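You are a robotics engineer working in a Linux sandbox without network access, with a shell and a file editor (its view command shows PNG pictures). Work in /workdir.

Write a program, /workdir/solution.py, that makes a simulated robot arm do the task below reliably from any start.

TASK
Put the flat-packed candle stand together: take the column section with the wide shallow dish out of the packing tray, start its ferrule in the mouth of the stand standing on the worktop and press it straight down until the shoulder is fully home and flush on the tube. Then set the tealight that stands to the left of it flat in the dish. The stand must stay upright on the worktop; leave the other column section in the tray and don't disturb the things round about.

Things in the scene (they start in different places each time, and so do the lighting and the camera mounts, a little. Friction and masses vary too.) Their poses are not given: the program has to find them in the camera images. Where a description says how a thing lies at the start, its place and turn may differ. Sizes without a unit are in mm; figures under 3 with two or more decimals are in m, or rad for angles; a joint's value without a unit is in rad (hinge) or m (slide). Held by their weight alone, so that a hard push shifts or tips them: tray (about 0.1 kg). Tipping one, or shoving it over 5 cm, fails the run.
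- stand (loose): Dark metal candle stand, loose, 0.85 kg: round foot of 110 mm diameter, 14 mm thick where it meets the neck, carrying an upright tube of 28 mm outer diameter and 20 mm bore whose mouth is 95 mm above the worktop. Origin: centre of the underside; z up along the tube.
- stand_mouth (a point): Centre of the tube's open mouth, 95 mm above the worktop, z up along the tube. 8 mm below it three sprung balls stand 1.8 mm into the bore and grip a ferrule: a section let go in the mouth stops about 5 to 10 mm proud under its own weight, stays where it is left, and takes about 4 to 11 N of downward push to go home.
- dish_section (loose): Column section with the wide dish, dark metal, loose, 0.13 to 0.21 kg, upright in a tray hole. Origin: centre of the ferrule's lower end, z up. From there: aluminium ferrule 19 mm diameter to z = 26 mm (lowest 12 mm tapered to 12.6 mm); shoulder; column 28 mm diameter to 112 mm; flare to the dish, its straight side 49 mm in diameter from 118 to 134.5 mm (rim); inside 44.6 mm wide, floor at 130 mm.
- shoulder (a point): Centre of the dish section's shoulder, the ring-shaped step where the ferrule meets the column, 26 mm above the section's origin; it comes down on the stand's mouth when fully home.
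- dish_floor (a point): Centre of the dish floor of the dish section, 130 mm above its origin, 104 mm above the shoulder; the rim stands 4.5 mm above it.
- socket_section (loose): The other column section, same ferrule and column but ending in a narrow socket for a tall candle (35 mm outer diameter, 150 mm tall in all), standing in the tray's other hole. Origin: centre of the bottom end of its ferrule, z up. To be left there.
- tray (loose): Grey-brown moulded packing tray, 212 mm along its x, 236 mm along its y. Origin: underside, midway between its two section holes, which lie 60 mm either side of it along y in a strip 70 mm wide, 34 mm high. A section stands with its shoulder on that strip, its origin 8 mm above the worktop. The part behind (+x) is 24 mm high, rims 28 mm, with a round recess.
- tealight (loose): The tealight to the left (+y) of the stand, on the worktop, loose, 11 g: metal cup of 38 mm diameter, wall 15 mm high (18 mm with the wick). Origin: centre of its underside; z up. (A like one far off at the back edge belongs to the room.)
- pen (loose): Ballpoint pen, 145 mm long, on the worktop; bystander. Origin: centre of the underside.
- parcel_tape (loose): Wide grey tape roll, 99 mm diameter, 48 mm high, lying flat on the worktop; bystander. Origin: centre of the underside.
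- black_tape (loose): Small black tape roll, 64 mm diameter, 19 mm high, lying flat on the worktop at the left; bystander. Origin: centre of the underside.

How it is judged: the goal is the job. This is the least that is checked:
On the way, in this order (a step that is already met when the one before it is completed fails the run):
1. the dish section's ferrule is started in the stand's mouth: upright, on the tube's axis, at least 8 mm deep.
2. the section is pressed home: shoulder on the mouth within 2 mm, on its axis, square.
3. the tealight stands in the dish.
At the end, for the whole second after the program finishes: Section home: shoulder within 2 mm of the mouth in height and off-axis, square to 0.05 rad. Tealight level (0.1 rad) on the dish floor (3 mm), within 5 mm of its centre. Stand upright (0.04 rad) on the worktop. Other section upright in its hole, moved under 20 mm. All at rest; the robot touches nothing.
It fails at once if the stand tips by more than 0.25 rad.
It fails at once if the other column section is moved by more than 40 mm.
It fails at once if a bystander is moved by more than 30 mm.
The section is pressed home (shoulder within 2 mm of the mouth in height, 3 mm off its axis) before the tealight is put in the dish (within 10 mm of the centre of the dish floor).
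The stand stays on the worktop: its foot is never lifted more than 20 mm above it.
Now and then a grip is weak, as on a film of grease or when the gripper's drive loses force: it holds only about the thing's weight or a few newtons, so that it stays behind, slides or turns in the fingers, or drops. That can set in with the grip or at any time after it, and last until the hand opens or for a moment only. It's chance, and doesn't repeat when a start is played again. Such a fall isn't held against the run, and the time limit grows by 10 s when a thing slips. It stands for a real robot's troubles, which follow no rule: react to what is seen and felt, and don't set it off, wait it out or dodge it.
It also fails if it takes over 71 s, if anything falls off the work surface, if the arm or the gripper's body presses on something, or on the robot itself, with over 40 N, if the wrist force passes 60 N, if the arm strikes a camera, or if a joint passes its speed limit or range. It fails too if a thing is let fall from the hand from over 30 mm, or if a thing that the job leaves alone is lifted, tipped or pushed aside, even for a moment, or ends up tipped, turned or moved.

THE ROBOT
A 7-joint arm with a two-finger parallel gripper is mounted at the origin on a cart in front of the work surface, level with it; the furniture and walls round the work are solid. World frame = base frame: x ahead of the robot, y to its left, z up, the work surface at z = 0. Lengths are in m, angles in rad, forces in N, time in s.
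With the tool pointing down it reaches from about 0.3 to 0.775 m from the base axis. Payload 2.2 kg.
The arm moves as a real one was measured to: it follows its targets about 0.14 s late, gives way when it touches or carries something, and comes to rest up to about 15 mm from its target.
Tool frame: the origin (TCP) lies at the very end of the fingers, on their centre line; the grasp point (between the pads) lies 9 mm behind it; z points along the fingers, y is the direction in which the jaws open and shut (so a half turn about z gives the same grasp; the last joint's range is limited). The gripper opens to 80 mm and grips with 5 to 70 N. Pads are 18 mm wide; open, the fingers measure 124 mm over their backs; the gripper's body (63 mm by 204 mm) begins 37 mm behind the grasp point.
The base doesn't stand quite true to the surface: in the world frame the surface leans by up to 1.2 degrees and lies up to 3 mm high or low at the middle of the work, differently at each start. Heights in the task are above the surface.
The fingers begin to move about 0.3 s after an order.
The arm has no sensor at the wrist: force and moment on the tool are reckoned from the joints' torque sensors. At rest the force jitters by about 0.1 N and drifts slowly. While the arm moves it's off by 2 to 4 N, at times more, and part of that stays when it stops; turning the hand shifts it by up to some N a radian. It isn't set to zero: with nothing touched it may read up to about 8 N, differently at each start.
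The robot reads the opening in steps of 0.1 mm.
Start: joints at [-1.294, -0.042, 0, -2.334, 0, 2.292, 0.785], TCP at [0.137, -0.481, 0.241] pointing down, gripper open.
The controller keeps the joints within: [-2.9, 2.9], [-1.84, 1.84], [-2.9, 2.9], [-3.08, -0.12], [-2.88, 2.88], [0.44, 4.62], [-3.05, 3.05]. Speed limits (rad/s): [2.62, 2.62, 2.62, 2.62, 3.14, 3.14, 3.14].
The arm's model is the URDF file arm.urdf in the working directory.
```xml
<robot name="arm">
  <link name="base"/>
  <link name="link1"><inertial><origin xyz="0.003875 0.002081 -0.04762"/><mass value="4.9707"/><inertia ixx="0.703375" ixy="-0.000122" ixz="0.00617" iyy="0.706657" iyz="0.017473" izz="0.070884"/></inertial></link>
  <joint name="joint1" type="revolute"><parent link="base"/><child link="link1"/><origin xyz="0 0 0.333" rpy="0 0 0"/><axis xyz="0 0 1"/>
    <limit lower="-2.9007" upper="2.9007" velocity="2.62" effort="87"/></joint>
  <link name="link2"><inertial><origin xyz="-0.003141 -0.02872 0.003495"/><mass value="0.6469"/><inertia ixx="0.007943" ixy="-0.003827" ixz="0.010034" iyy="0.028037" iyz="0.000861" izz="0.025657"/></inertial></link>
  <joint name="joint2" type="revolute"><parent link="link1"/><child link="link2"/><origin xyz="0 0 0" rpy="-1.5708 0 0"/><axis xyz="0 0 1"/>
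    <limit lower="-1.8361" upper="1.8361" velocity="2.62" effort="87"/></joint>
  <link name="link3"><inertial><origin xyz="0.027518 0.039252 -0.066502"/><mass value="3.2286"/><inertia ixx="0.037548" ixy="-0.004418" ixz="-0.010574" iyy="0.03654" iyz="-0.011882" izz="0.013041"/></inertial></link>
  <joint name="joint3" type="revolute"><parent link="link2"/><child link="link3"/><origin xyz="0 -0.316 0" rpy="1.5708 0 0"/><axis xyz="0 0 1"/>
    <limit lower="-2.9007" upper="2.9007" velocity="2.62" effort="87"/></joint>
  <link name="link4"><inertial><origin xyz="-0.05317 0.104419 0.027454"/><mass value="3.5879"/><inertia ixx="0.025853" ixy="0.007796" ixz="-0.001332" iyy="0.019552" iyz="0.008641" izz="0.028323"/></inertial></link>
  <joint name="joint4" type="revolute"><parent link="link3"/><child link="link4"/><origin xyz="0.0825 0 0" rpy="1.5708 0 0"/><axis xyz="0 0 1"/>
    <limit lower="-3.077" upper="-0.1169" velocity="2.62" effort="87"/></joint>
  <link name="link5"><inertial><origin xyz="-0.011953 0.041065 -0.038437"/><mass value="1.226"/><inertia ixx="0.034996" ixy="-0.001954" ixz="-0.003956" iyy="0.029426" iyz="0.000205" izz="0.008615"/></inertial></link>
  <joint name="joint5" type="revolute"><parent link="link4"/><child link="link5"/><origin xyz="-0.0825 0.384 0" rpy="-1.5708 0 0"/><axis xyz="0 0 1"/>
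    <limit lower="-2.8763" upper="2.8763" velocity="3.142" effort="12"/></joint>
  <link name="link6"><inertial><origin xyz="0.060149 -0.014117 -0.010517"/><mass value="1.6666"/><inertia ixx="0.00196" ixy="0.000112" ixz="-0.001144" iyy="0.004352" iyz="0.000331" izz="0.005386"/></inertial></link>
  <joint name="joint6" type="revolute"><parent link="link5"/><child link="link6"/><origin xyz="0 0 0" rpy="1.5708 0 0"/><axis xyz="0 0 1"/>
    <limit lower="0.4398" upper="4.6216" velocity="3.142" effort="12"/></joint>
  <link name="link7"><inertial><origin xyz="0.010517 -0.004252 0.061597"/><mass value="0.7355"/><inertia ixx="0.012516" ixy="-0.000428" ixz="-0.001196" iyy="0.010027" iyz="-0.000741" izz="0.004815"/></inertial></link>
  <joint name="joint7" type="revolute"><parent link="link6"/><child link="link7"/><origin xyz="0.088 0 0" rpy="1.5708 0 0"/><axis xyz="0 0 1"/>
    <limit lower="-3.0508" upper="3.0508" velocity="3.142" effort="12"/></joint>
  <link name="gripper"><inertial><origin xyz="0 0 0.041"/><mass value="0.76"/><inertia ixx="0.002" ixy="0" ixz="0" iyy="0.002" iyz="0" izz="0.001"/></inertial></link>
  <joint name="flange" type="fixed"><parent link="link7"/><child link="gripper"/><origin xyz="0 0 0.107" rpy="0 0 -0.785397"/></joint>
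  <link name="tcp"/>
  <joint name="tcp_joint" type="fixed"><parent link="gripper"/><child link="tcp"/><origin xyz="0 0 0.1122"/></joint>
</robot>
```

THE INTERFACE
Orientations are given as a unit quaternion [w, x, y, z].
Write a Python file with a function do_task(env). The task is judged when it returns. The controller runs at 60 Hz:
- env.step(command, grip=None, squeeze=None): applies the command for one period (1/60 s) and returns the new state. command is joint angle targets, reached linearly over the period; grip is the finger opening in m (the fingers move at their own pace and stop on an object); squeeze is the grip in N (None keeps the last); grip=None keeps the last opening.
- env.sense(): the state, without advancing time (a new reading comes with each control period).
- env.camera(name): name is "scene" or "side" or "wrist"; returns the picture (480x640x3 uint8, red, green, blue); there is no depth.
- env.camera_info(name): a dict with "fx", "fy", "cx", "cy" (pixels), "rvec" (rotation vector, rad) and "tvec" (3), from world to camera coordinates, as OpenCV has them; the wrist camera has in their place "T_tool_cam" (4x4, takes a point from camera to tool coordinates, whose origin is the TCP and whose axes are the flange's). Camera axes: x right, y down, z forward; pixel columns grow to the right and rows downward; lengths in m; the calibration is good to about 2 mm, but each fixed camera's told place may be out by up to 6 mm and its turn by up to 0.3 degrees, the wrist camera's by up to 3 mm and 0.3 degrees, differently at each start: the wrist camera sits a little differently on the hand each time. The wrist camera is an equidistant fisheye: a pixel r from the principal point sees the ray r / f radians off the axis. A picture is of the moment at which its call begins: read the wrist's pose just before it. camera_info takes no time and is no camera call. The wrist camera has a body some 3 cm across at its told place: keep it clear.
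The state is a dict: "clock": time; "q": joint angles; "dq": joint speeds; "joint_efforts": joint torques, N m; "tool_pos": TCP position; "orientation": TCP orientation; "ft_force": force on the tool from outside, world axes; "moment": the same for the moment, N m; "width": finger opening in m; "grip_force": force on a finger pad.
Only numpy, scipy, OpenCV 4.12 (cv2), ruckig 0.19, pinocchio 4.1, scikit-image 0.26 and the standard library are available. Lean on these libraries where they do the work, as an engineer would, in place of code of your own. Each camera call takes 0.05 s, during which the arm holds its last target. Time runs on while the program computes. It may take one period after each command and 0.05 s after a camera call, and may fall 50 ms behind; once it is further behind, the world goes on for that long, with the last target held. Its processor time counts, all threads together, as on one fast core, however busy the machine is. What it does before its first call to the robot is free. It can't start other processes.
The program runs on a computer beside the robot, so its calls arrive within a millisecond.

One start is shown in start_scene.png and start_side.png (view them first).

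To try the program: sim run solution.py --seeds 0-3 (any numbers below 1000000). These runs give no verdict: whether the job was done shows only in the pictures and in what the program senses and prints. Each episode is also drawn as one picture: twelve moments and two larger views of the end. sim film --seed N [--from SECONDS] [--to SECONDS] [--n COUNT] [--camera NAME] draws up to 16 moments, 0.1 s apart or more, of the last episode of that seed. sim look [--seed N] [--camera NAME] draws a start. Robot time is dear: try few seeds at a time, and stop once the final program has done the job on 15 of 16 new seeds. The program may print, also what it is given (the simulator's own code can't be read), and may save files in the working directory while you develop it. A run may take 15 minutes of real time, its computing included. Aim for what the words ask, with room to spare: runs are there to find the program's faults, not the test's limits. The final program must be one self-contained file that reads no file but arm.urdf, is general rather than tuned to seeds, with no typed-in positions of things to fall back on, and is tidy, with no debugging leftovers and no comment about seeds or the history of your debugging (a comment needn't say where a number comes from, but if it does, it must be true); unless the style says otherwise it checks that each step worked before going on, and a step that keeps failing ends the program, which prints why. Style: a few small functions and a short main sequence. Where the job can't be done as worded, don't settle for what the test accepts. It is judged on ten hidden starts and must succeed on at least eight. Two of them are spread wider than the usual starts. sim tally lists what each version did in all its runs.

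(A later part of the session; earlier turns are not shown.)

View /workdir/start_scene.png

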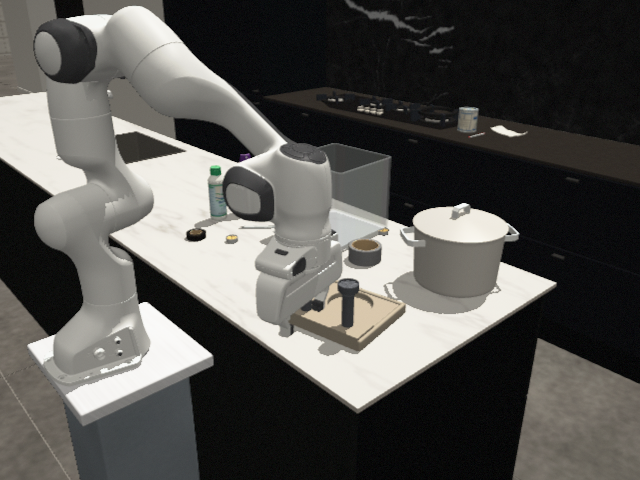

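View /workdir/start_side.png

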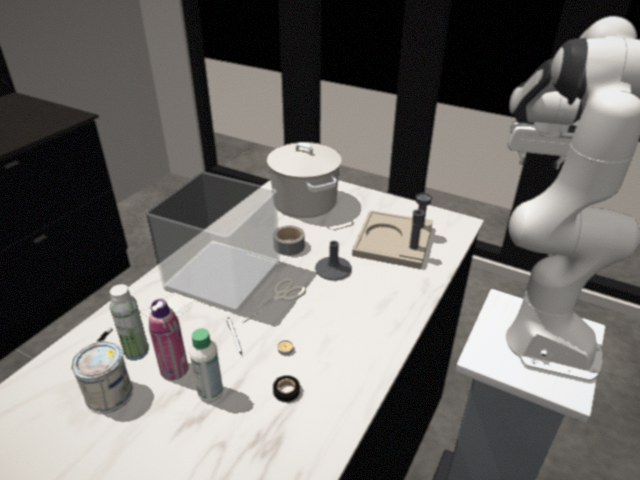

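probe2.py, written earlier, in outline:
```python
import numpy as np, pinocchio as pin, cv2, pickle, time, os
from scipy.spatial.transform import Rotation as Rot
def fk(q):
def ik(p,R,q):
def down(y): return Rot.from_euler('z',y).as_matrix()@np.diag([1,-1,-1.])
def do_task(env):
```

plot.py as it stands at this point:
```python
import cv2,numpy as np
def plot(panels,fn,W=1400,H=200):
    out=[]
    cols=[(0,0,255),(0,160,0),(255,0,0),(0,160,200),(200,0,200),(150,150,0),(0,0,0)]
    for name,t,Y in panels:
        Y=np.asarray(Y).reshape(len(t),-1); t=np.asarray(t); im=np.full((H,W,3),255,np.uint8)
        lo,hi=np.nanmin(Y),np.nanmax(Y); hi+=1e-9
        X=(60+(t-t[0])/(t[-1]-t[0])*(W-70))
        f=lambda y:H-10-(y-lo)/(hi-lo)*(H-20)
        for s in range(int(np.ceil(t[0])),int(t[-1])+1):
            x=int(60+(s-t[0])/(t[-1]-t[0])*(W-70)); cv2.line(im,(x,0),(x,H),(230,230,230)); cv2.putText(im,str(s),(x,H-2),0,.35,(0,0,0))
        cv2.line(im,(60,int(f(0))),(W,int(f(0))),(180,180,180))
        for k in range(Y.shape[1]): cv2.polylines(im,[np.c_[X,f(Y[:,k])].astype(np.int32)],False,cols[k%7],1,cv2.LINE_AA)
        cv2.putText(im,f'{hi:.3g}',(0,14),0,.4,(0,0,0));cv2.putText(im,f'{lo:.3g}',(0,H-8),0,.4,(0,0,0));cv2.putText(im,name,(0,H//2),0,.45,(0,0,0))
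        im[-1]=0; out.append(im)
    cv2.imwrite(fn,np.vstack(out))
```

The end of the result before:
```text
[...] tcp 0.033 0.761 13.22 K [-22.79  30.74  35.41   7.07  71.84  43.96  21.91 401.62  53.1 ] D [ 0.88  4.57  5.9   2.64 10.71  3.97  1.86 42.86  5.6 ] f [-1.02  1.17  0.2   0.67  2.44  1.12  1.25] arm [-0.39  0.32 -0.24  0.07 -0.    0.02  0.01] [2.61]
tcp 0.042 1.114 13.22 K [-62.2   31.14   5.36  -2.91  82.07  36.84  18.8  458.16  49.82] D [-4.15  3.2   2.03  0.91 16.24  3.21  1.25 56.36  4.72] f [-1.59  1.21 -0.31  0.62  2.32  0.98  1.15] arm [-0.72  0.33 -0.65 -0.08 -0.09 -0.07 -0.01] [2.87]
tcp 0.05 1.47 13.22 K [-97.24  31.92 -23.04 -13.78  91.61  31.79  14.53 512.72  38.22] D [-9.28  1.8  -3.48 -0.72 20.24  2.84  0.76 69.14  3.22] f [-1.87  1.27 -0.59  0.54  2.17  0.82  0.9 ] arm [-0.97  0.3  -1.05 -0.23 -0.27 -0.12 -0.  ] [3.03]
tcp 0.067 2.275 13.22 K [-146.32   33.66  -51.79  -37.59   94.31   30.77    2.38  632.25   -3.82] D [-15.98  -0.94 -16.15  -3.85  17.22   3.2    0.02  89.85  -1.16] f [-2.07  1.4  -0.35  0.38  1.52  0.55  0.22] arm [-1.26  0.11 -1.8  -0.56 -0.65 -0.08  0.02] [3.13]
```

```bash
cd /workdir; cat > surr.py <<'E'
import pickle,numpy as np,pinocchio as pin
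from probe2 import M,D,F,fk,ik,down
G=M.getFrameId('gripper')
Kq=np.array([40,30,50,25,35,25,10.]);Dq=np.array([4,6,5,5,3,2,1.])
class Plant:
    def __init__(s,q,x=None):
        s.x=np.array([400,15,37,2,0.02,0.15,2.0, .5,1.3,.6,.85,1.,.5,.38]) if x is None else x
        s.q=q.copy();s.v=np.zeros(7);s.h=[q.copy()]*8;s.load=0
    def step(s,c):
        x=s.x;s.h=s.h[1:]+[c.copy()];n=5;dt=1/60/n
        J=pin.computeFrameJacobian(M,D,s.q,G,pin.LOCAL_WORLD_ALIGNED);Jt,Jr=J[:3],J[3:]
        K=np.diag(Kq)+x[0]*Jt.T@Jt+x[1]*Jr.T@Jr;B=np.diag(Dq)+x[2]*Jt.T@Jt+x[3]*Jr.T@Jr
        H=pin.crba(M,D,s.q);H=np.triu(H)+np.triu(H,1).T+np.eye(7)*x[5]
        b=-(pin.nonLinearEffects(M,D,s.q,s.v)-pin.computeGeneralizedGravity(M,D,s.q))-Jt[2]*(x[6]+s.load)
        A=np.linalg.inv(H+dt*B);f=x[7:]*dt;lam=getattr(s,'lam',np.zeros(7))
        for k in range(n):
            u=6+(k+.5)/n-x[4]*60;i=int(u);cc=s.h[i]+(s.h[i+1]-s.h[i])*(u-i)
            v=A@(H@s.v+dt*(K@(cc-s.q)+b)+lam)
            for it in range(3):
                for j in range(7):
                    l=min(f[j],max(-f[j],lam[j]-v[j]/A[j,j]));v+=A[:,j]*(l-lam[j]);lam[j]=l
            s.v=v;s.q=s.q+dt*v
        s.lam=lam
        return s.q,s.v
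if __name__=='__main__':
    from scipy.optimize import least_squares
    l2=pickle.load(open('data/p2.pkl','rb')); l1=pickle.load(open('data/p1_0.pkl','rb'))[1]
    sets=[(np.array([l[0] for l in l2[:620]]),np.array([l[4]['q'] for l in l2[:620]])),(np.array([l[0] for l in l1]),np.array([l[1]['q'] for l in l1]))]
    def res(x):
        r=[]
        for c,q in sets:
            P=Plant(q[0],x);r.append(np.array([P.step(a)[0] for a in c])-q)
        return np.vstack(r).ravel()
    x=Plant(np.zeros(7)).x;print(res(x).reshape(-1,7).std(0))
    o=least_squares(res,x,x_scale=x,diff_step=0.02,max_nfev=8);print(o.x.round(3).tolist(),o.fun.reshape(-1,7).std(0));np.save('data/x.npy',o.x)
E
time python3 surr.py
```

```text
[0.00587261 0.00322647 0.00439293 0.00235843 0.00144218 0.00248891
 0.00334719]
[387.231, 14.858, 29.524, 1.594, 0.038, 0.035, 2.98, 1.053, 1.334, 0.669, 0.902, 1.09, 0.472, 0.405] [0.0018608  0.00171449 0.00131452 0.00161103 0.00068995 0.00080997
 0.00167511]

real	1m3.911s
user	1m2.616s
sys	0m0.635s
```

```bash
cd /workdir; cat > tune.py <<'E'
import os;os.environ['OMP_NUM_THREADS']='1';os.environ['OPENBLAS_NUM_THREADS']='1'
from surr import *
from scipy.optimize import minimize
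from plot import plot
q0=np.array([0,0,0,-2.2,0,2.2,.785])
for _ in range(100):q0=ik(np.array([.45,-.3,.25]),down(0),q0)
qs=[];marks=[]
p=np.array([.45,-.3,.25]);R=down(0);q=q0
for p1,y,T,h in [([.45,-.3,.13],0,1.,.5),([.45,-.3,.2],0,.7,0),([.52,-.02,.25],.3,1.3,.5),([.523,-.023,.25],.3,.3,.4),([.523,-.023,.19],.3,1.5,.4),([.42,.2,.1],.5,1.4,.4),([.42,.2,.01],.5,1,.4)]:
    n=int(T*60);p0,R0=p,R;w=pin.log3(down(y)@R0.T)
    for i in range(1,n+1+int(h*60)):
        t=min(1,i/n);u=(10*t**3-15*t**4+6*t**5);p=p0+(np.array(p1)-p0)*u;R=pin.exp3(w*u)@R0
        q=ik(p,R,q);qs.append(q);marks.append(1. if t>.85 else .25)
qs=np.array(qs);marks=np.array(marks);Js=[pin.computeFrameJacobian(M,D,q,F,pin.LOCAL_WORLD_ALIGNED).copy() for q in qs]
FR=np.array([1.0,1.3,.7,.9,1.1,.47,.4])
def run(g,x):
    kp,ki,kd,lead,ka,kf,lam,v0=g
    P=Plant(q0,x);q,v=q0,np.zeros(7);I=np.zeros(7);qr=q0;vr=np.zeros(7);E=[];V=[]
    for qn,J in zip(qs,Js):
        vn=(qn-qr)*60;a=(vn-vr)*60;e=qr-q;qr,vr=qn,vn
        I=np.clip(I+ki*np.clip(e,-.01,.01)/60,-.06,.06)
        Jg=pin.computeFrameJacobian(M,D,qr,G,pin.LOCAL_WORLD_ALIGNED);K=np.diag(Kq)+Jg.T@(np.array([400,400,400,15,15,15.])[:,None]*Jg)
        c=qr+lead*vr+ka*a+kp*e+I+kd*(vr-v)+np.linalg.solve(K,kf*FR*np.tanh((vr+lam*e)/v0))
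        q,v=P.step(c);E.append(J@(q-qr));V.append(v)
    return np.array(E),np.array(V)
X=[np.load('data/x.npy'),np.array([420,16,38,2,0.024,0.2,4.0, .6,1.3,.6,.85,1.,.5,.38])]
def cost(lg):
    c=0
    for x in X:
        E,V=run(np.exp(lg),x);c+=np.mean(marks*np.linalg.norm(E*[1,1,1,.15,.15,.03],axis=1))*1000+0.3*np.abs(np.diff(V,axis=0)).mean()*60
    return c
if __name__=='__main__':
    g=np.array([1.5,10,.08,.13,.004,.7,3,.02])
    print(cost(np.log([1.5,10,1e-5,.13,1e-5,1e-5,3,.02])),cost(np.log([2,12,.1,.14,.005,1e-5,3,.02])),cost(np.log(g)))
    o=minimize(cost,np.log(g),method='Nelder-Mead',options=dict(maxfev=220,initial_simplex=np.vstack([np.log(g),np.log(g)+np.eye(8)*.3])));print(np.exp(o.x).round(4),o.fun)
    t=np.arange(len(qs))/60;pan=[]
    for gg in ([2,12,.1,.14,.005,1e-5,3,.02],np.exp(o.x)):
      for x in X:
        E,V=run(gg,x);pan+=[('e',t,np.clip(E[:,:3]*1000,-4,4))]
    plot(pan+[('v',t,V)],'m.png')
E
time python3 tune.py
```

View /workdir/m.png

```text
6.371673497737605 1.9960356207443886 2.2318101729031903
[2.09020e+00 1.16731e+01 1.00200e-01 1.09900e-01 1.37000e-02 1.07210e+00
 2.22140e+00 5.50000e-03] 0.9920603361423972
numpy/linalg/_linalg.py:2828: RuntimeWarning: overflow encountered in multiply
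  s = (x.conj() * x).real

real	2m34.588s
user	2m32.063s
sys	0m0.556s
```

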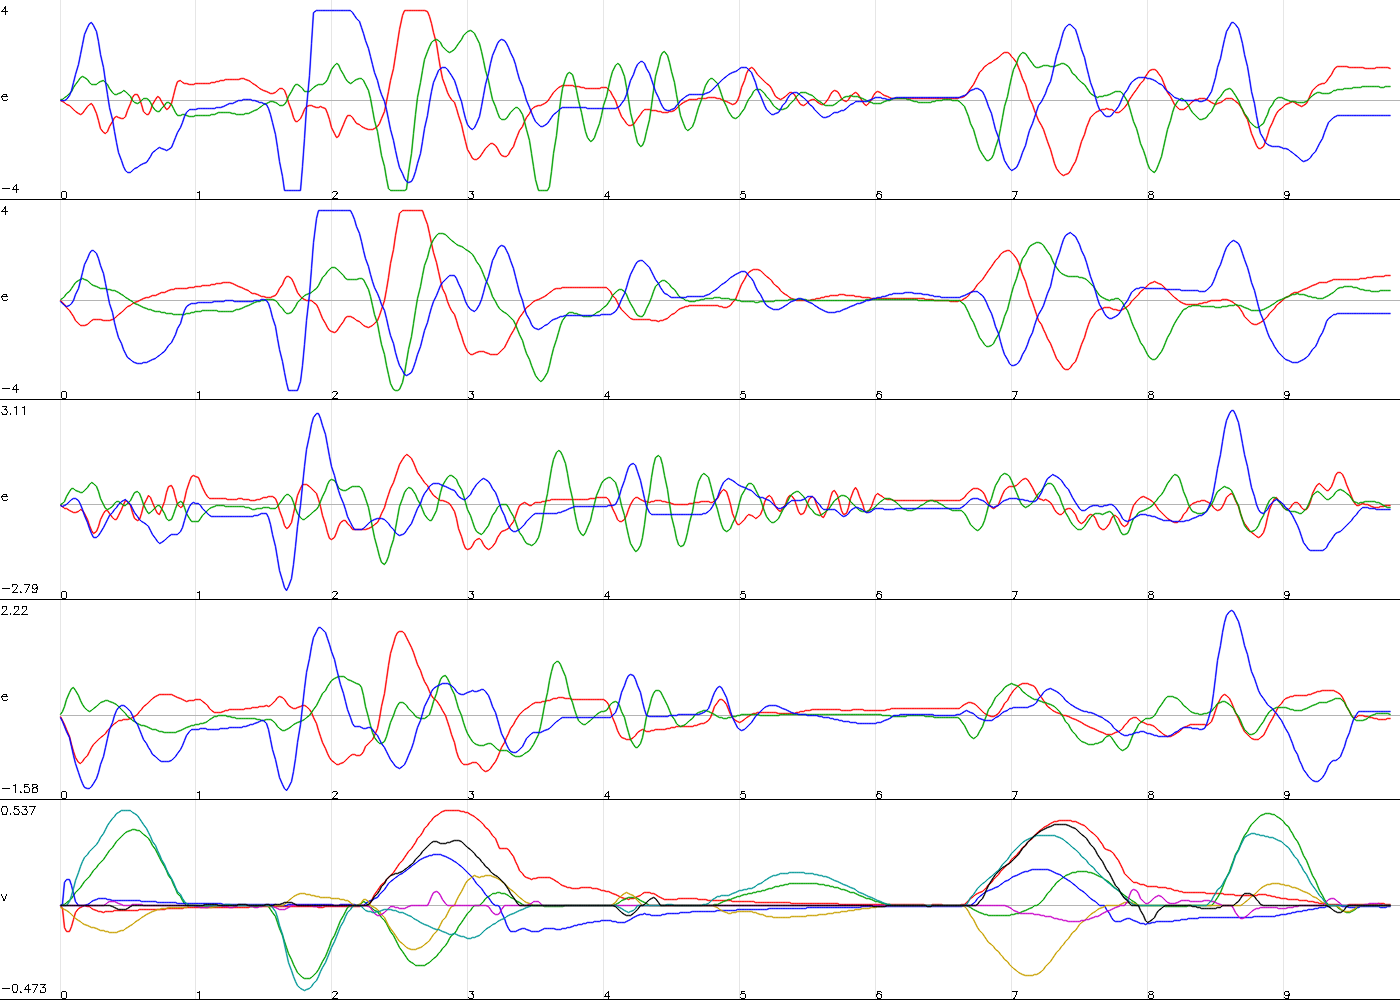

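```bash
cd /workdir; cat > armlib.py <<'E'
import numpy as np, pinocchio as pin, cv2, pickle, time, os
from scipy.spatial.transform import Rotation
DT=1/60
MODEL=pin.buildModelFromUrdf('arm.urdf'); DATA=MODEL.createData(); TCP=MODEL.getFrameId('tcp'); FLANGE=MODEL.getFrameId('gripper')
FREE=[0,1,3,4,5,6]
KQ=np.diag([40,30,50,25,35,25,10.]);KX=np.diag([400,400,400,15,15,15.]);FRICTION=np.array([1.0,1.3,.7,.9,1.1,.47,.4])
def fk(q):
    pin.framesForwardKinematics(MODEL,DATA,q); return DATA.oMf[TCP].copy()
def jac(q,f=TCP): return pin.computeFrameJacobian(MODEL,DATA,q,f,pin.LOCAL_WORLD_ALIGNED)
def ik(T,q,n=2):
    q=q.copy()
    for _ in range(n):
        N=fk(q); e=np.r_[T.translation-N.translation,pin.log3(T.rotation@N.rotation.T)]
        q[FREE]+=np.linalg.solve(jac(q)[:,FREE],e)
    return q
def hand(yaw,pitch=0): return Rotation.from_euler('ZYX',[yaw,-pitch,np.pi]).as_matrix()
class Arm:
    def __init__(s,env):
        s.env=env;s.state=env.sense();s.q=np.array(s.state['q']);s.v=np.zeros(7);s.I=np.zeros(7);s.T=fk(s.q);s.log=[];s.grip=None;s.squeeze=None
    def track(s,T):
        q=ik(T,s.q);v=(q-s.q)/DT;e=s.q-s.state['q'];J=jac(q,FLANGE)
        s.I=np.clip(s.I+10*DT*np.clip(e,-.01,.01),-.08,.08)
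        c=q+.11*v+.012*(v-s.v)/DT+1.6*e+s.I+.09*(v-s.state['dq'])+np.linalg.solve(KQ+J.T@KX@J,.9*FRICTION*np.tanh((v+2*e)/.008))
        s.q,s.v,s.T=q,v,T;s.state=s.env.step(c,s.grip,s.squeeze);s.log.append((c,q,T.translation.copy(),T.rotation.copy(),s.state))
    def move(s,p,R,T,hold=.3):
        A=s.T;w=pin.log3(R@A.rotation.T);n=int(T/DT)
        for i in range(1,n+1+int(hold/DT)):
            t=min(1,i/n);u=10*t**3-15*t**4+6*t**5
            s.track(pin.SE3(pin.exp3(w*u)@A.rotation,A.translation+(np.array(p)-A.translation)*u))
E
cat armlib.py - > probe3.py <<'E'
def do_task(env):
    a=Arm(env);info={n:env.camera_info(n) for n in('scene','side','wrist')};shots=[('side',env.sense(),env.camera('side'))]
    R=hand(0,.35);a.move(np.array([.5,-.05,.58])-R@info['wrist']['T_tool_cam'][:3,3],R,2.)
    shots.append(('wrist',env.sense(),env.camera('wrist')))
    print(1000*(a.state['tool_pos']-a.T.translation),a.q)
    pickle.dump((info,a.log,shots),open(f'data/p3_{len(os.listdir("data")):02d}.pkl','wb'))
E
sim run probe3.py --seeds 0-7; ls data; python3 -c "
import cv2,numpy as np,pickle,glob
im=[pickle.load(open(f,'rb'))[2][1][2][...,::-1] for f in sorted(glob.glob('data/p3*'))]
cv2.imwrite(f'm.png',np.vstack([np.hstack(im[i:i+2]) for i in range(0,len(im),2)]))
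"
```

View /workdir/m.png

```text
seed 0: ran (3.75 s, 0.05 s of it while the program computed)
  peaks (forces smoothed over 0.04 s; joint_speed as a share of its limit): {'wrist_N': 1.45, 'joint_speed': 0.49}
  printed:
    [0.70250248 0.6976073  0.36395194] [-1.02763141e-01 -5.22273399e-01  1.69571836e-04 -2.31476910e+00
      4.18084383e-02  2.14040431e+00  6.66437160e-01]
seed 1: ran (3.7 s)
  peaks (forces smoothed over 0.04 s; joint_speed as a share of its limit): {'wrist_N': 1.44, 'joint_speed': 0.49}
  printed:
    [0.71649811 0.70002447 0.37580146] [-1.02683843e-01 -5.22274808e-01  1.04135094e-04 -2.31476655e+00
      4.17627642e-02  2.14040156e+00  6.66472012e-01]
seed 2: ran (3.7 s)
  peaks (forces smoothed over 0.04 s; joint_speed as a share of its limit): {'wrist_N': 1.43, 'joint_speed': 0.49}
  printed:
    [0.73207201 0.70762469 0.36757508] [-1.02763062e-01 -5.22282234e-01  1.67234363e-04 -2.31476805e+00
      4.18076611e-02  2.14039436e+00  6.66435700e-01]
seed 3: ran (3.83 s, 0.12 s of it while the program computed)
  peaks (forces smoothed over 0.04 s; joint_speed as a share of its limit): {'wrist_N': 1.44, 'joint_speed': 0.49}
  printed:
    [0.71708968 0.68775986 0.40024991] [-1.02799036e-01 -5.22276301e-01  1.98285548e-04 -2.31476932e+00
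      4.18288068e-02  2.14040104e+00  6.66420814e-01]
seed 4: ran (3.7 s)
  peaks (forces smoothed over 0.04 s; joint_speed as a share of its limit): {'wrist_N': 1.44, 'joint_speed': 0.49}
  printed:
    [0.70941438 0.6932473  0.38274439] [-1.02692641e-01 -5.22272695e-01  1.11859497e-04 -2.31476425e+00
      4.17679104e-02  2.14040125e+00  6.66468582e-01]
seed 5: ran (3.7 s)
  peaks (forces smoothed over 0.04 s; joint_speed as a share of its limit): {'wrist_N': 1.45, 'joint_speed': 0.49}
  printed:
    [0.72210018 0.71210985 0.36485197] [-1.02738561e-01 -5.22281660e-01  1.47316464e-04 -2.31477039e+00
      4.17937212e-02  2.14039765e+00  6.66446526e-01]
seed 6: ran (3.7 s)
  peaks (forces smoothed over 0.04 s; joint_speed as a share of its limit): {'wrist_N': 1.44, 'joint_speed': 0.49}
  printed:
    [0.73174169 0.69508464 0.3369579 ] [-1.02685300e-01 -5.22274899e-01  1.05317681e-04 -2.31476742e+00
      4.17636182e-02  2.14040231e+00  6.66471320e-01]
seed 7: ran (3.86 s, 0.16 s of it while the program computed)
  peaks (forces smoothed over 0.04 s; joint_speed as a share of its limit): {'wrist_N': 1.44, 'joint_speed': 0.49}
  printed:
    [0.72489041 0.6819981  0.36938084] [-1.02767407e-01 -5.22273148e-01  1.73048251e-04 -2.31476206e+00
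      4.18106987e-02  2.14039745e+00  6.66435594e-01]
seed 0 drawn, picture: /workdir/pics/film_12_0.png
seed 1 drawn, picture: /workdir/pics/film_12_1.png
seed 2 drawn, picture: /workdir/pics/film_12_2.png
seed 3 drawn, picture: /workdir/pics/film_12_3.png
seed 4 drawn, picture: /workdir/pics/film_12_4.png
seed 5 drawn, picture: /workdir/pics/film_12_5.png
seed 6 drawn, picture: /workdir/pics/film_12_6.png
seed 7 drawn, picture: /workdir/pics/film_12_7.png
8 run
p1_0.pkl
p1_1.pkl
p2.pkl
p3_04.pkl
p3_05.pkl
p3_06.pkl
p3_07.pkl
p3_08.pkl
p3_09.pkl
p3_10.pkl
p3_11.pkl
x.npy
```

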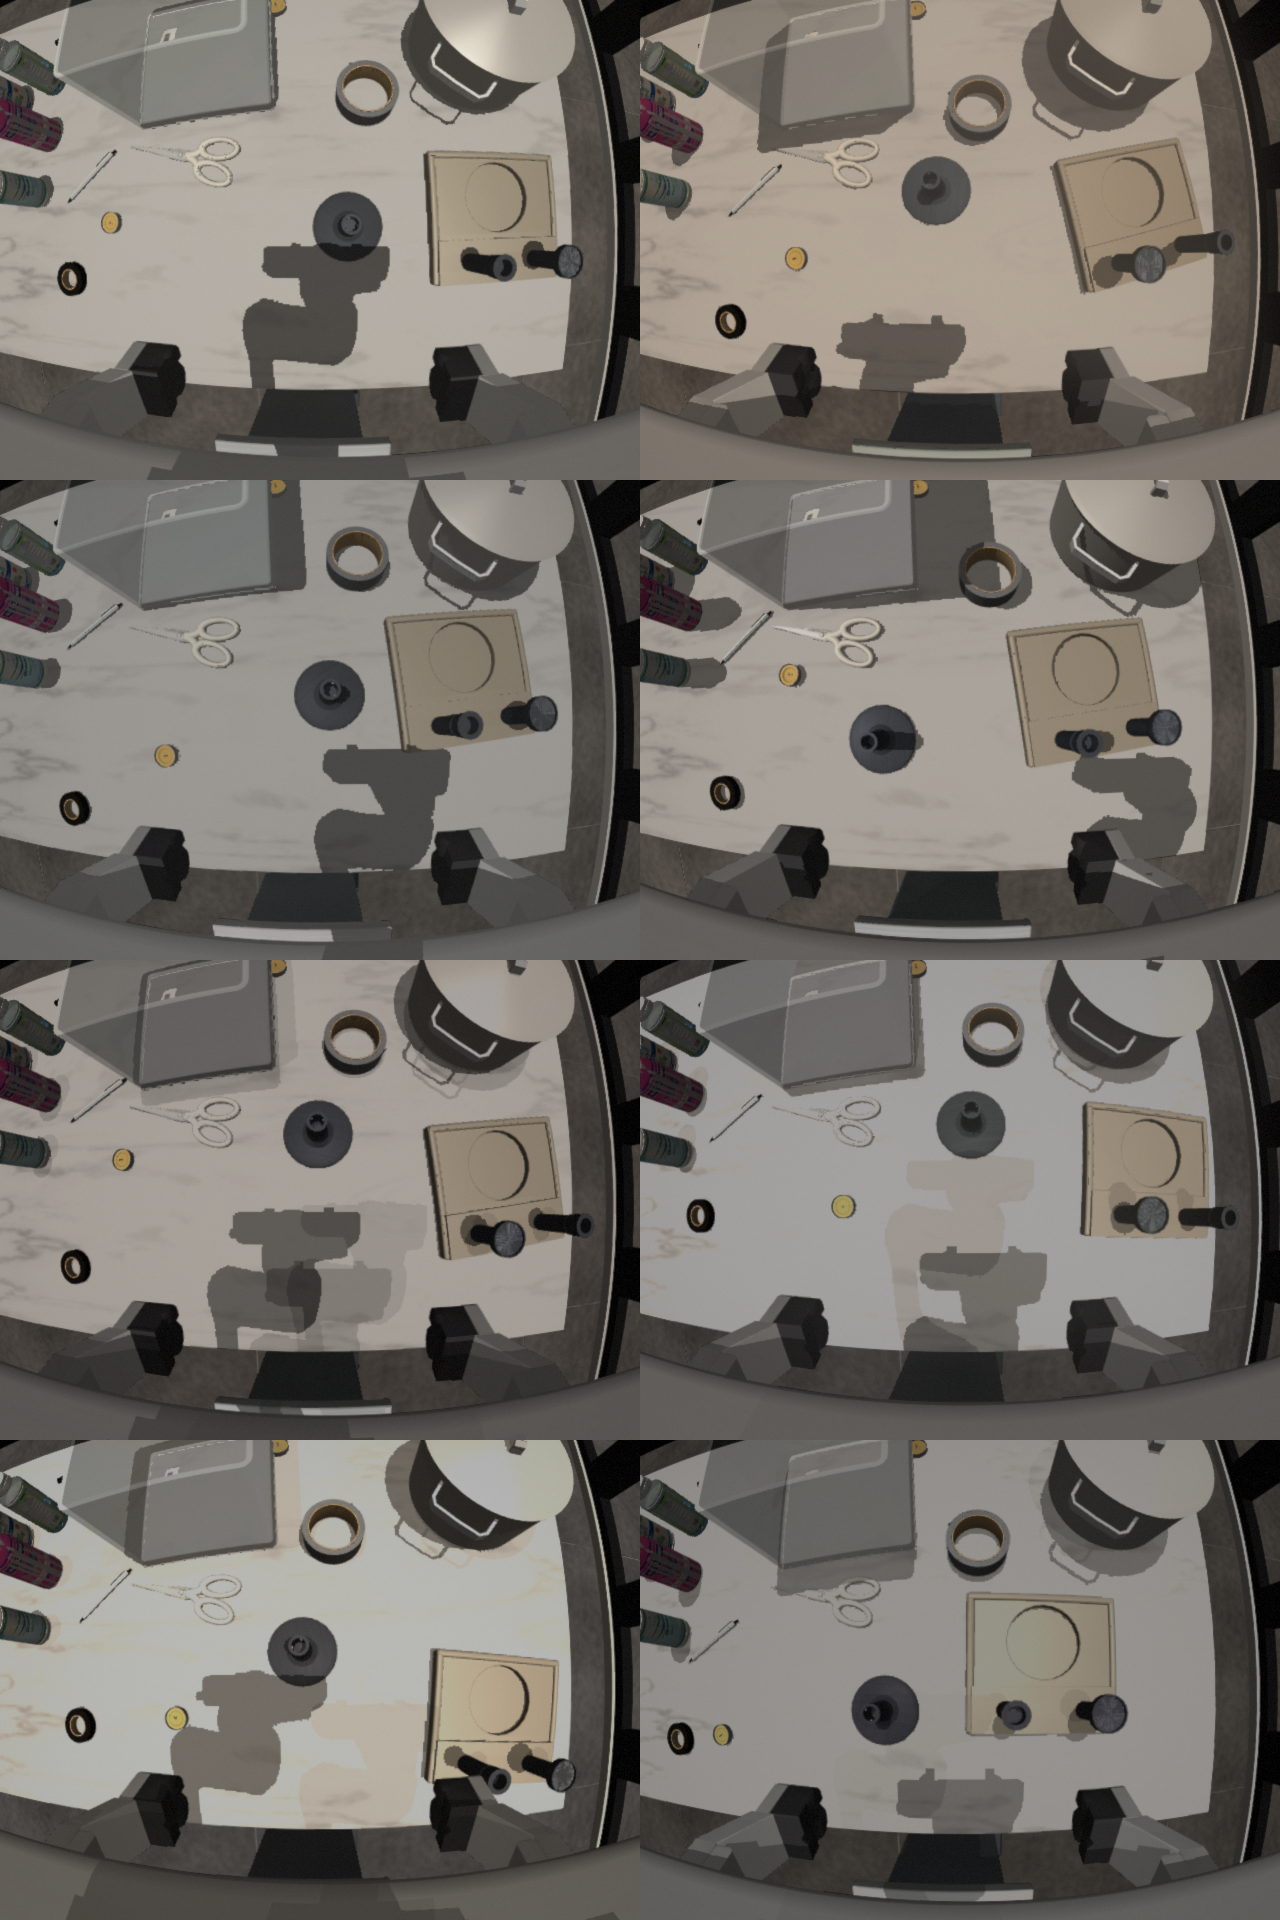

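```bash
cd /workdir; cat > vis.py <<'E'
from armlib import *
from scipy import ndimage
from skimage.feature import peak_local_max
class Cam:
    def __init__(s,info):
        s.f=np.array([info['fx'],info['fy']]);s.c=np.array([info['cx'],info['cy']]);s.mount=np.array(info['T_tool_cam'])
    def pixels(s,P,tool):
        T=tool@s.mount;p=(P-T[:3,3])@T[:3,:3];r=np.hypot(p[...,0],p[...,1])+1e-12
        return s.c+s.f*p[...,:2]*(np.arctan2(r,p[...,2])/r)[...,None]
    def sample(s,img,P,tool):
        return cv2.remap(img,s.pixels(P,tool).astype(np.float32),None,cv2.INTER_LINEAR,borderMode=cv2.BORDER_REPLICATE)
def toolT(st):
    T=np.eye(4);T[:3,:3]=Rotation.from_quat(st['orientation'],scalar_first=True).as_matrix();T[:3,3]=st['tool_pos'];return T
def logim(im): return np.log(im.astype(np.float32)+12)
STEP=.002
def grid(z,xr=(.25,.8),yr=(-.55,.5),step=STEP):
    x,y=np.meshgrid(np.arange(*xr,step),np.arange(*yr,step),indexing='ij');return np.dstack([x,y,np.full_like(x,z)]).astype(np.float32)
def roundness(flat,r):
    gx,gy=cv2.Sobel(flat,-1,1,0,scale=1/8),cv2.Sobel(flat,-1,0,1,scale=1/8)
    s=lambda a:a@np.ones(3,np.float32)
    n=s(gx*gx+gy*gy)+.04**2
    k=np.arange(-int(r)-3,int(r)+4);x,y=np.meshgrid(k,k);a=2*np.arctan2(y,x);w=np.exp(-.5*((np.hypot(x,y)-r)/.7)**2);w/=w.sum()
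    return cv2.filter2D(s(gx*gx-gy*gy)/n,-1,w*np.cos(a))+cv2.filter2D(s(2*gx*gy)/n,-1,w*np.sin(a))
def discmean(m,r):
    k=cv2.getStructuringElement(cv2.MORPH_ELLIPSE,(2*int(r)+1,)*2).astype(np.float32);return cv2.filter2D(m.astype(np.float32),-1,k/k.sum())
def peaks(S,G,n=5):
    return [(float(S[i,j]),G[i,j,:2].astype(float)) for i,j in peak_local_max(S,min_distance=8,num_peaks=n,threshold_abs=0.1)]
def detect(cam,im,tool):
    L=logim(im);out={}
    white=np.median(cam.sample(L,grid(0,(.35,.65),(-.2,.3),.01),tool),axis=(0,1))
    for name,r,z in [('stand',.055,.004),('dish',.0245,.1425),('socket',.0175,.158),('tea',.018,.015)]:
        G=grid(z);F=cam.sample(L,G,tool)-white;S=roundness(F,r/STEP)
        if name=='tea': S=S*discmean(F[...,0]-F[...,2]>.35,.014/STEP)
        else: S=S*discmean(F[...,0]<-.25,.9*r/STEP)
        out[name]=peaks(S,G)
    return out
if __name__=='__main__':
    import glob
    for f in sorted(glob.glob('data/p3*')):
        info,_,shots=pickle.load(open(f,'rb'));t=time.process_time()
        o=detect(Cam(info['wrist']),shots[1][2],toolT(shots[1][1]));print(f,time.process_time()-t)
        for k,v in o.items():print('  ',k,[(round(s,2),(p*1000).round().tolist()) for s,p in v[:4]])
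E
python3 vis.py
```

```text
data/p3_04.pkl 0.5780031019999998
   stand [(0.91, [528.0, -80.0]), (0.38, [280.0, -276.0]), (0.38, [762.0, -114.0]), (0.38, [268.0, 248.0])]
   dish [(0.74, [452.0, 310.0]), (0.74, [478.0, -386.0]), (0.58, [578.0, 378.0]), (0.51, [662.0, 372.0])]
   socket [(0.81, [472.0, -268.0]), (0.71, [522.0, -72.0]), (0.7, [488.0, -310.0]), (0.65, [450.0, 310.0])]
   tea [(0.87, [538.0, 330.0]), (0.29, [432.0, 428.0])]
data/p3_05.pkl 0.5547795
   stand [(0.94, [586.0, 2.0]), (0.42, [720.0, -62.0]), (0.3, [276.0, -262.0]), (0.25, [274.0, -238.0])]
   dish [(0.8, [476.0, -284.0]), (0.74, [394.0, 280.0]), (0.51, [578.0, 394.0]), (0.51, [588.0, 448.0])]
   socket [(0.63, [504.0, -402.0]), (0.63, [394.0, 280.0]), (0.61, [736.0, 358.0]), (0.54, [578.0, 372.0])]
   tea [(0.89, [476.0, 236.0]), (0.31, [356.0, 388.0])]
data/p3_06.pkl 0.628685559
   stand [(0.96, [546.0, -52.0]), (0.48, [312.0, -80.0]), (0.32, [770.0, -98.0]), (0.3, [270.0, 242.0])]
   dish [(0.86, [516.0, -336.0]), (0.75, [380.0, 312.0]), (0.54, [578.0, 400.0]), (0.52, [576.0, 364.0])]
   socket [(0.83, [500.0, -220.0]), (0.71, [380.0, 312.0]), (0.63, [536.0, -52.0]), (0.55, [740.0, 366.0])]
   tea [(0.87, [448.0, 218.0]), (0.31, [342.0, 432.0])]
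data/p3_07.pkl 0.42949927899999985
   stand [(0.95, [476.0, 86.0]), (0.56, [746.0, -84.0]), (0.29, [272.0, 242.0]), (0.27, [274.0, -272.0])]
   dish [(0.84, [498.0, -308.0]), (0.8, [404.0, 288.0]), (0.57, [684.0, -66.0]), (0.53, [286.0, -212.0])]
   socket [(0.79, [404.0, 288.0]), (0.68, [480.0, -190.0]), (0.57, [682.0, -68.0]), (0.51, [484.0, 52.0])]
   tea [(0.88, [582.0, 250.0]), (0.24, [374.0, 404.0]), (0.13, [776.0, -110.0])]
data/p3_08.pkl 0.49413329799999994
   stand [(0.96, [612.0, -32.0]), (0.36, [346.0, 96.0]), (0.36, [278.0, 252.0]), (0.36, [764.0, -92.0])]
   dish [(0.86, [456.0, -284.0]), (0.73, [412.0, 306.0]), (0.58, [576.0, 386.0]), (0.54, [662.0, 374.0])]
   socket [(0.71, [472.0, -400.0]), (0.68, [588.0, -38.0]), (0.64, [412.0, 306.0]), (0.62, [470.0, -224.0])]
   tea [(0.87, [576.0, 306.0]), (0.3, [384.0, 424.0])]
data/p3_09.pkl 0.5487352370000007
   stand [(0.95, [628.0, -54.0]), (0.37, [290.0, -270.0]), (0.35, [290.0, 240.0]), (0.26, [292.0, -246.0])]
   dish [(0.87, [486.0, -288.0]), (0.77, [484.0, 334.0]), (0.55, [656.0, 362.0]), (0.55, [570.0, 372.0])]
   socket [(0.69, [484.0, 332.0]), (0.67, [484.0, -238.0]), (0.62, [594.0, -52.0]), (0.59, [738.0, 356.0])]
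   tea [(0.89, [496.0, 150.0]), (0.41, [480.0, 458.0])]
data/p3_10.pkl 0.5427860329999996
   stand [(0.94, [552.0, -8.0]), (0.43, [750.0, -54.0]), (0.36, [294.0, 240.0]), (0.31, [376.0, 80.0])]
   dish [(0.74, [442.0, 294.0]), (0.63, [372.0, -380.0]), (0.6, [582.0, 386.0]), (0.52, [374.0, -260.0])]
   socket [(0.73, [380.0, -266.0]), (0.71, [540.0, -20.0]), (0.63, [442.0, 294.0]), (0.6, [746.0, 360.0])]
   tea [(0.88, [444.0, 198.0]), (0.35, [424.0, 408.0])]
data/p3_11.pkl 0.5680728179999992
   stand [(0.96, [460.0, 82.0]), (0.45, [728.0, -64.0]), (0.29, [276.0, -280.0]), (0.27, [770.0, 94.0])]
   dish [(0.86, [464.0, -226.0]), (0.72, [418.0, 378.0]), (0.61, [640.0, 372.0]), (0.6, [576.0, 388.0])]
   socket [(0.8, [466.0, -104.0]), (0.68, [420.0, 378.0]), (0.62, [466.0, 54.0]), (0.6, [740.0, 360.0])]
   tea [(0.86, [408.0, 398.0]), (0.15, [760.0, -68.0])]
```

```bash
cd /workdir; python3 - <<'E'
s=open('vis.py').read()
a=s.index('def detect');b=s.index("if __name__")
s=s[:a]+'''cv2.setNumThreads(1)
def detect(cam,im,tool):
    L=logim(im);out={}
    L-=np.median(cam.sample(L,grid(0,(.35,.65),(-.2,.3),.01),tool),axis=(0,1))
    G=grid(0);flat=lambda z:cam.sample(L,G+np.float32([0,0,z]),tool)
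    F=flat(.004);out['stand']=peaks(roundness(F,.055/STEP)*discmean(F[...,0]<-.25,.05/STEP),G)
    F=flat(.015);out['tea']=peaks(roundness(F,.018/STEP)*discmean(F[...,0]-F[...,2]>.35,.014/STEP),G)
    F=flat(.034);tray=np.clip(3*discmean(F[...,0]-F[...,2]>.12,.04/STEP),0,1)*discmean(flat(.07)[...,0]<-.25,.008/STEP)
    out['dish']=peaks(roundness(flat(.1425),.0245/STEP)*tray,G)
    out['socket']=peaks(roundness(flat(.158),.0175/STEP)*tray,G)
    return out
'''+s[b:]
open('vis.py','w').write(s)
E
python3 vis.py | grep -v -e stand -e tea
(cat armlib.py; sed -n '2,/^if __name__/p' vis.py | head -n -1; cat <<'E'
def do_task(env):
    a=Arm(env);info={n:env.camera_info(n) for n in('scene','side','wrist')};shots=[('side',env.sense(),env.camera('side'))];cam=Cam(info['wrist'])
    def look(tag,c,yaw,pitch,T=1.2):
        R=hand(yaw,pitch);a.move(np.array(c)-R@cam.mount[:3,3],R,T,.25);shots.append((tag,env.sense(),env.camera('wrist')))
    look('over',[.43,-.02,.58],0,.35,2)
    o=detect(cam,shots[-1][2],toolT(shots[-1][1]));print(o)
    st,di,te=[o[k][0][1] for k in('stand','dish','tea')]
    look('tea',[*te,.30],0,.35,1.5)
    look('tea',[te[0]+.07,te[1],.2],0,0)
    look('stand',[st[0],st[1]+.02,.33],1.2,.1,1.6)
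    look('stand',[st[0]+.0,st[1],.27],0,.35)
    look('stand',[st[0],st[1]-.07,.30],-1.2,0,1.5)
    look('stand',[st[0]+.074,st[1],.30],0,0,1.3)
    look('dish',[*di,.34],0,.35)
    look('dish',[di[0],di[1]+.05,.32],1.2,0,1.5)
    look('dish',[di[0]+.074,di[1]-.008,.275],0,0,1.3)
    a.move([*di,.126],hand(0),1.,.4);shots.append(('grasp',env.sense(),env.camera('wrist')))
    a.grip,a.squeeze=0,40;a.move([*di,.126],hand(0),.1,1.2);shots.append(('grasp',env.sense(),env.camera('wrist')))
    a.move([*di,.30],hand(0),1.3,.3);shots.append(('held',env.sense(),env.camera('wrist')))
    a.move([*st,.30],hand(0),1.5,.3);shots.append(('held',env.sense(),env.camera('wrist')))
    a.move([*st,.235],hand(0),1.,.3);shots.append(('held',env.sense(),env.camera('wrist')))
    pickle.dump((info,a.log,shots,o),open(f'data/p4_{len(os.listdir("data")):02d}.pkl','wb'))
E
) > probe4.py; sim run probe4.py --seeds 4-6
```

```text
data/p3_04.pkl 0.5102555320000002
   dish [(0.74, [478.0, -386.0]), (0.34, [480.0, -318.0]), (0.34, [478.0, -270.0]), (0.26, [756.0, -122.0])]
   socket [(0.81, [472.0, -268.0]), (0.52, [480.0, -372.0]), (0.36, [486.0, -310.0]), (0.19, [750.0, -126.0])]
data/p3_05.pkl 0.5249494810000002
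   dish [(0.53, [476.0, -284.0]), (0.28, [498.0, -404.0]), (0.17, [692.0, 480.0]), (0.17, [620.0, -318.0])]
   socket [(0.63, [504.0, -402.0]), (0.27, [482.0, -274.0]), (0.22, [490.0, -314.0]), (0.17, [498.0, -352.0])]
data/p3_06.pkl 0.4782301649999998
   dish [(0.86, [516.0, -336.0]), (0.38, [498.0, -220.0]), (0.19, [696.0, -292.0]), (0.16, [448.0, -176.0])]
   socket [(0.83, [500.0, -220.0]), (0.44, [522.0, -328.0]), (0.29, [456.0, -178.0]), (0.21, [460.0, -210.0])]
data/p3_07.pkl 0.5061200289999999
   dish [(0.84, [498.0, -308.0]), (0.36, [482.0, -206.0]), (0.27, [754.0, -104.0]), (0.16, [484.0, -256.0])]
   socket [(0.68, [480.0, -190.0]), (0.41, [498.0, -300.0]), (0.23, [742.0, -98.0]), (0.18, [670.0, -294.0])]
data/p3_08.pkl 0.5102596159999999
   dish [(0.86, [456.0, -284.0]), (0.3, [478.0, -404.0]), (0.25, [472.0, -326.0]), (0.21, [772.0, -112.0])]
   socket [(0.71, [472.0, -400.0]), (0.41, [466.0, -270.0]), (0.39, [472.0, -324.0]), (0.15, [560.0, -356.0])]
data/p3_09.pkl 0.5311831150000002
   dish [(0.87, [486.0, -288.0]), (0.27, [480.0, -410.0]), (0.24, [492.0, -348.0]), (0.18, [578.0, -456.0])]
   socket [(0.55, [484.0, -410.0]), (0.4, [494.0, -284.0]), (0.33, [484.0, -334.0]), (0.15, [636.0, -222.0])]
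data/p3_10.pkl 0.5553971300000002
   dish [(0.63, [372.0, -380.0]), (0.53, [374.0, -260.0]), (0.34, [366.0, -286.0]), (0.28, [402.0, -332.0])]
   socket [(0.73, [380.0, -266.0]), (0.51, [378.0, -368.0]), (0.32, [420.0, -192.0]), (0.29, [404.0, -224.0])]
data/p3_11.pkl 0.5070074480000004
   dish [(0.86, [464.0, -226.0]), (0.53, [460.0, -100.0]), (0.17, [582.0, -202.0]), (0.17, [666.0, -62.0])]
   socket [(0.73, [466.0, -100.0]), (0.37, [458.0, -220.0]), (0.2, [428.0, -202.0]), (0.16, [418.0, 374.0])]
seed 4: ran (26.74 s, 0.44 s of it while the program computed)
  peaks (forces smoothed over 0.04 s; joint_speed as a share of its limit): {'wrist_N': 2.62, 'joint_speed': 0.67}
  printed:
    {'stand': [(0.9570899605751038, array([ 0.62800002, -0.052     ])), (0.26890280842781067, array([0.77600002, 0.086     ])), (0.25139129161834717, array([ 0.31400001, -0.09      ])), (0.23912934958934784, array([0.74000001, 0.23999999])), (0.2341468781232834, array([0.75999999, 0.234     ]))], 'tea': [(0.8789330124855042, array([0.49599999, 0.152     ])), (0.40321508049964905, array([0.47799999, 0.46000001]))], 'dish': [(0.8656156063079834, array([ 0.48800001, -0.28600001])), (0.31760308146476746, array([ 0.50800002, -0.336     ])), (0.3151249289512634, array([ 0.48800001, -0.40799999])), (0.2739836871623993, array([ 0.486, -0.336])), (0.25517141819000244, array([ 0.49399999, -0.43599999]))], 'socket': [(0.5008204579353333, array([ 0.484, -0.412])), (0.41299179196357727, array([ 0.49200001, -0.278     ])), (0.31791841983795166, array([ 0.47      , -0.32600001])), (0.2777181565761566, array([ 0.62 , -0.472])), (0.26258352398872375, array([ 0.56599998, -0.46799999]))]}
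seed 5: ran (26.74 s, 0.44 s of it while the program computed)
  peaks (forces smoothed over 0.04 s; joint_speed as a share of its limit): {'wrist_N': 3.18, 'joint_speed': 0.73}
  printed:
    {'stand': [(0.9619472622871399, array([ 0.55199999, -0.008     ])), (0.47088173031806946, array([ 0.74800003, -0.054     ])), (0.45017489790916443, array([ 0.76800001, -0.058     ])), (0.3017476499080658, array([0.308, 0.184])), (0.2939969003200531, array([0.31799999, 0.1       ]))], 'tea': [(0.881742537021637, array([0.44400001, 0.198     ])), (0.3213050365447998, array([0.42399999, 0.40799999]))], 'dish': [(0.6977097392082214, array([ 0.37200001, -0.38      ])), (0.3501158356666565, array([ 0.382, -0.266])), (0.22866179049015045, array([ 0.37799999, -0.322     ])), (0.2176530957221985, array([ 0.50400001, -0.19599999])), (0.21207304298877716, array([ 0.38600001, -0.19400001]))], 'socket': [(0.7011656761169434, array([ 0.37799999, -0.264     ])), (0.6596733331680298, array([ 0.37400001, -0.36399999])), (0.23163798451423645, array([ 0.40400001, -0.186     ])), (0.22363577783107758, array([ 0.37200001, -0.32600001])), (0.21953143179416656, array([ 0.37599999, -0.30399999]))]}
seed 6: ran (26.68 s, 0.38 s of it while the program computed)
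  peaks (forces smoothed over 0.04 s; joint_speed as a share of its limit): {'wrist_N': 2.81, 'joint_speed': 1.0}
  printed:
    {'stand': [(0.9634020924568176, array([0.46000001, 0.082     ])), (0.539556086063385, array([ 0.73000002, -0.064     ])), (0.26575133204460144, array([0.76999998, 0.094     ])), (0.2455098181962967, array([0.76999998, 0.234     ])), (0.22999414801597595, array([0.722, 0.09 ]))], 'tea': [(0.8640390038490295, array([0.40799999, 0.398     ])), (0.30560991168022156, array([ 0.76599997, -0.07      ]))], 'dish': [(0.8619154691696167, array([ 0.46599999, -0.226     ])), (0.26919540762901306, array([ 0.65399998, -0.054     ])), (0.26311394572257996, array([ 0.454, -0.102])), (0.16446325182914734, array([ 0.56800002, -0.198     ])), (0.11439639329910278, array([ 0.60799998, -0.154     ]))], 'socket': [(0.5660704374313354, array([ 0.46599999, -0.104     ])), (0.4461047947406769, array([ 0.46000001, -0.22400001])), (0.25997793674468994, array([ 0.648, -0.056])), (0.15726427733898163, array([0.67799997, 0.46799999])), (0.14645592868328094, array([ 0.60799998, -0.146     ]))]}
seed 4 drawn, picture: /workdir/pics/film_15_4.png
seed 5 drawn, picture: /workdir/pics/film_15_5.png
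seed 6 drawn, picture: /workdir/pics/film_15_6.png
3 run
```

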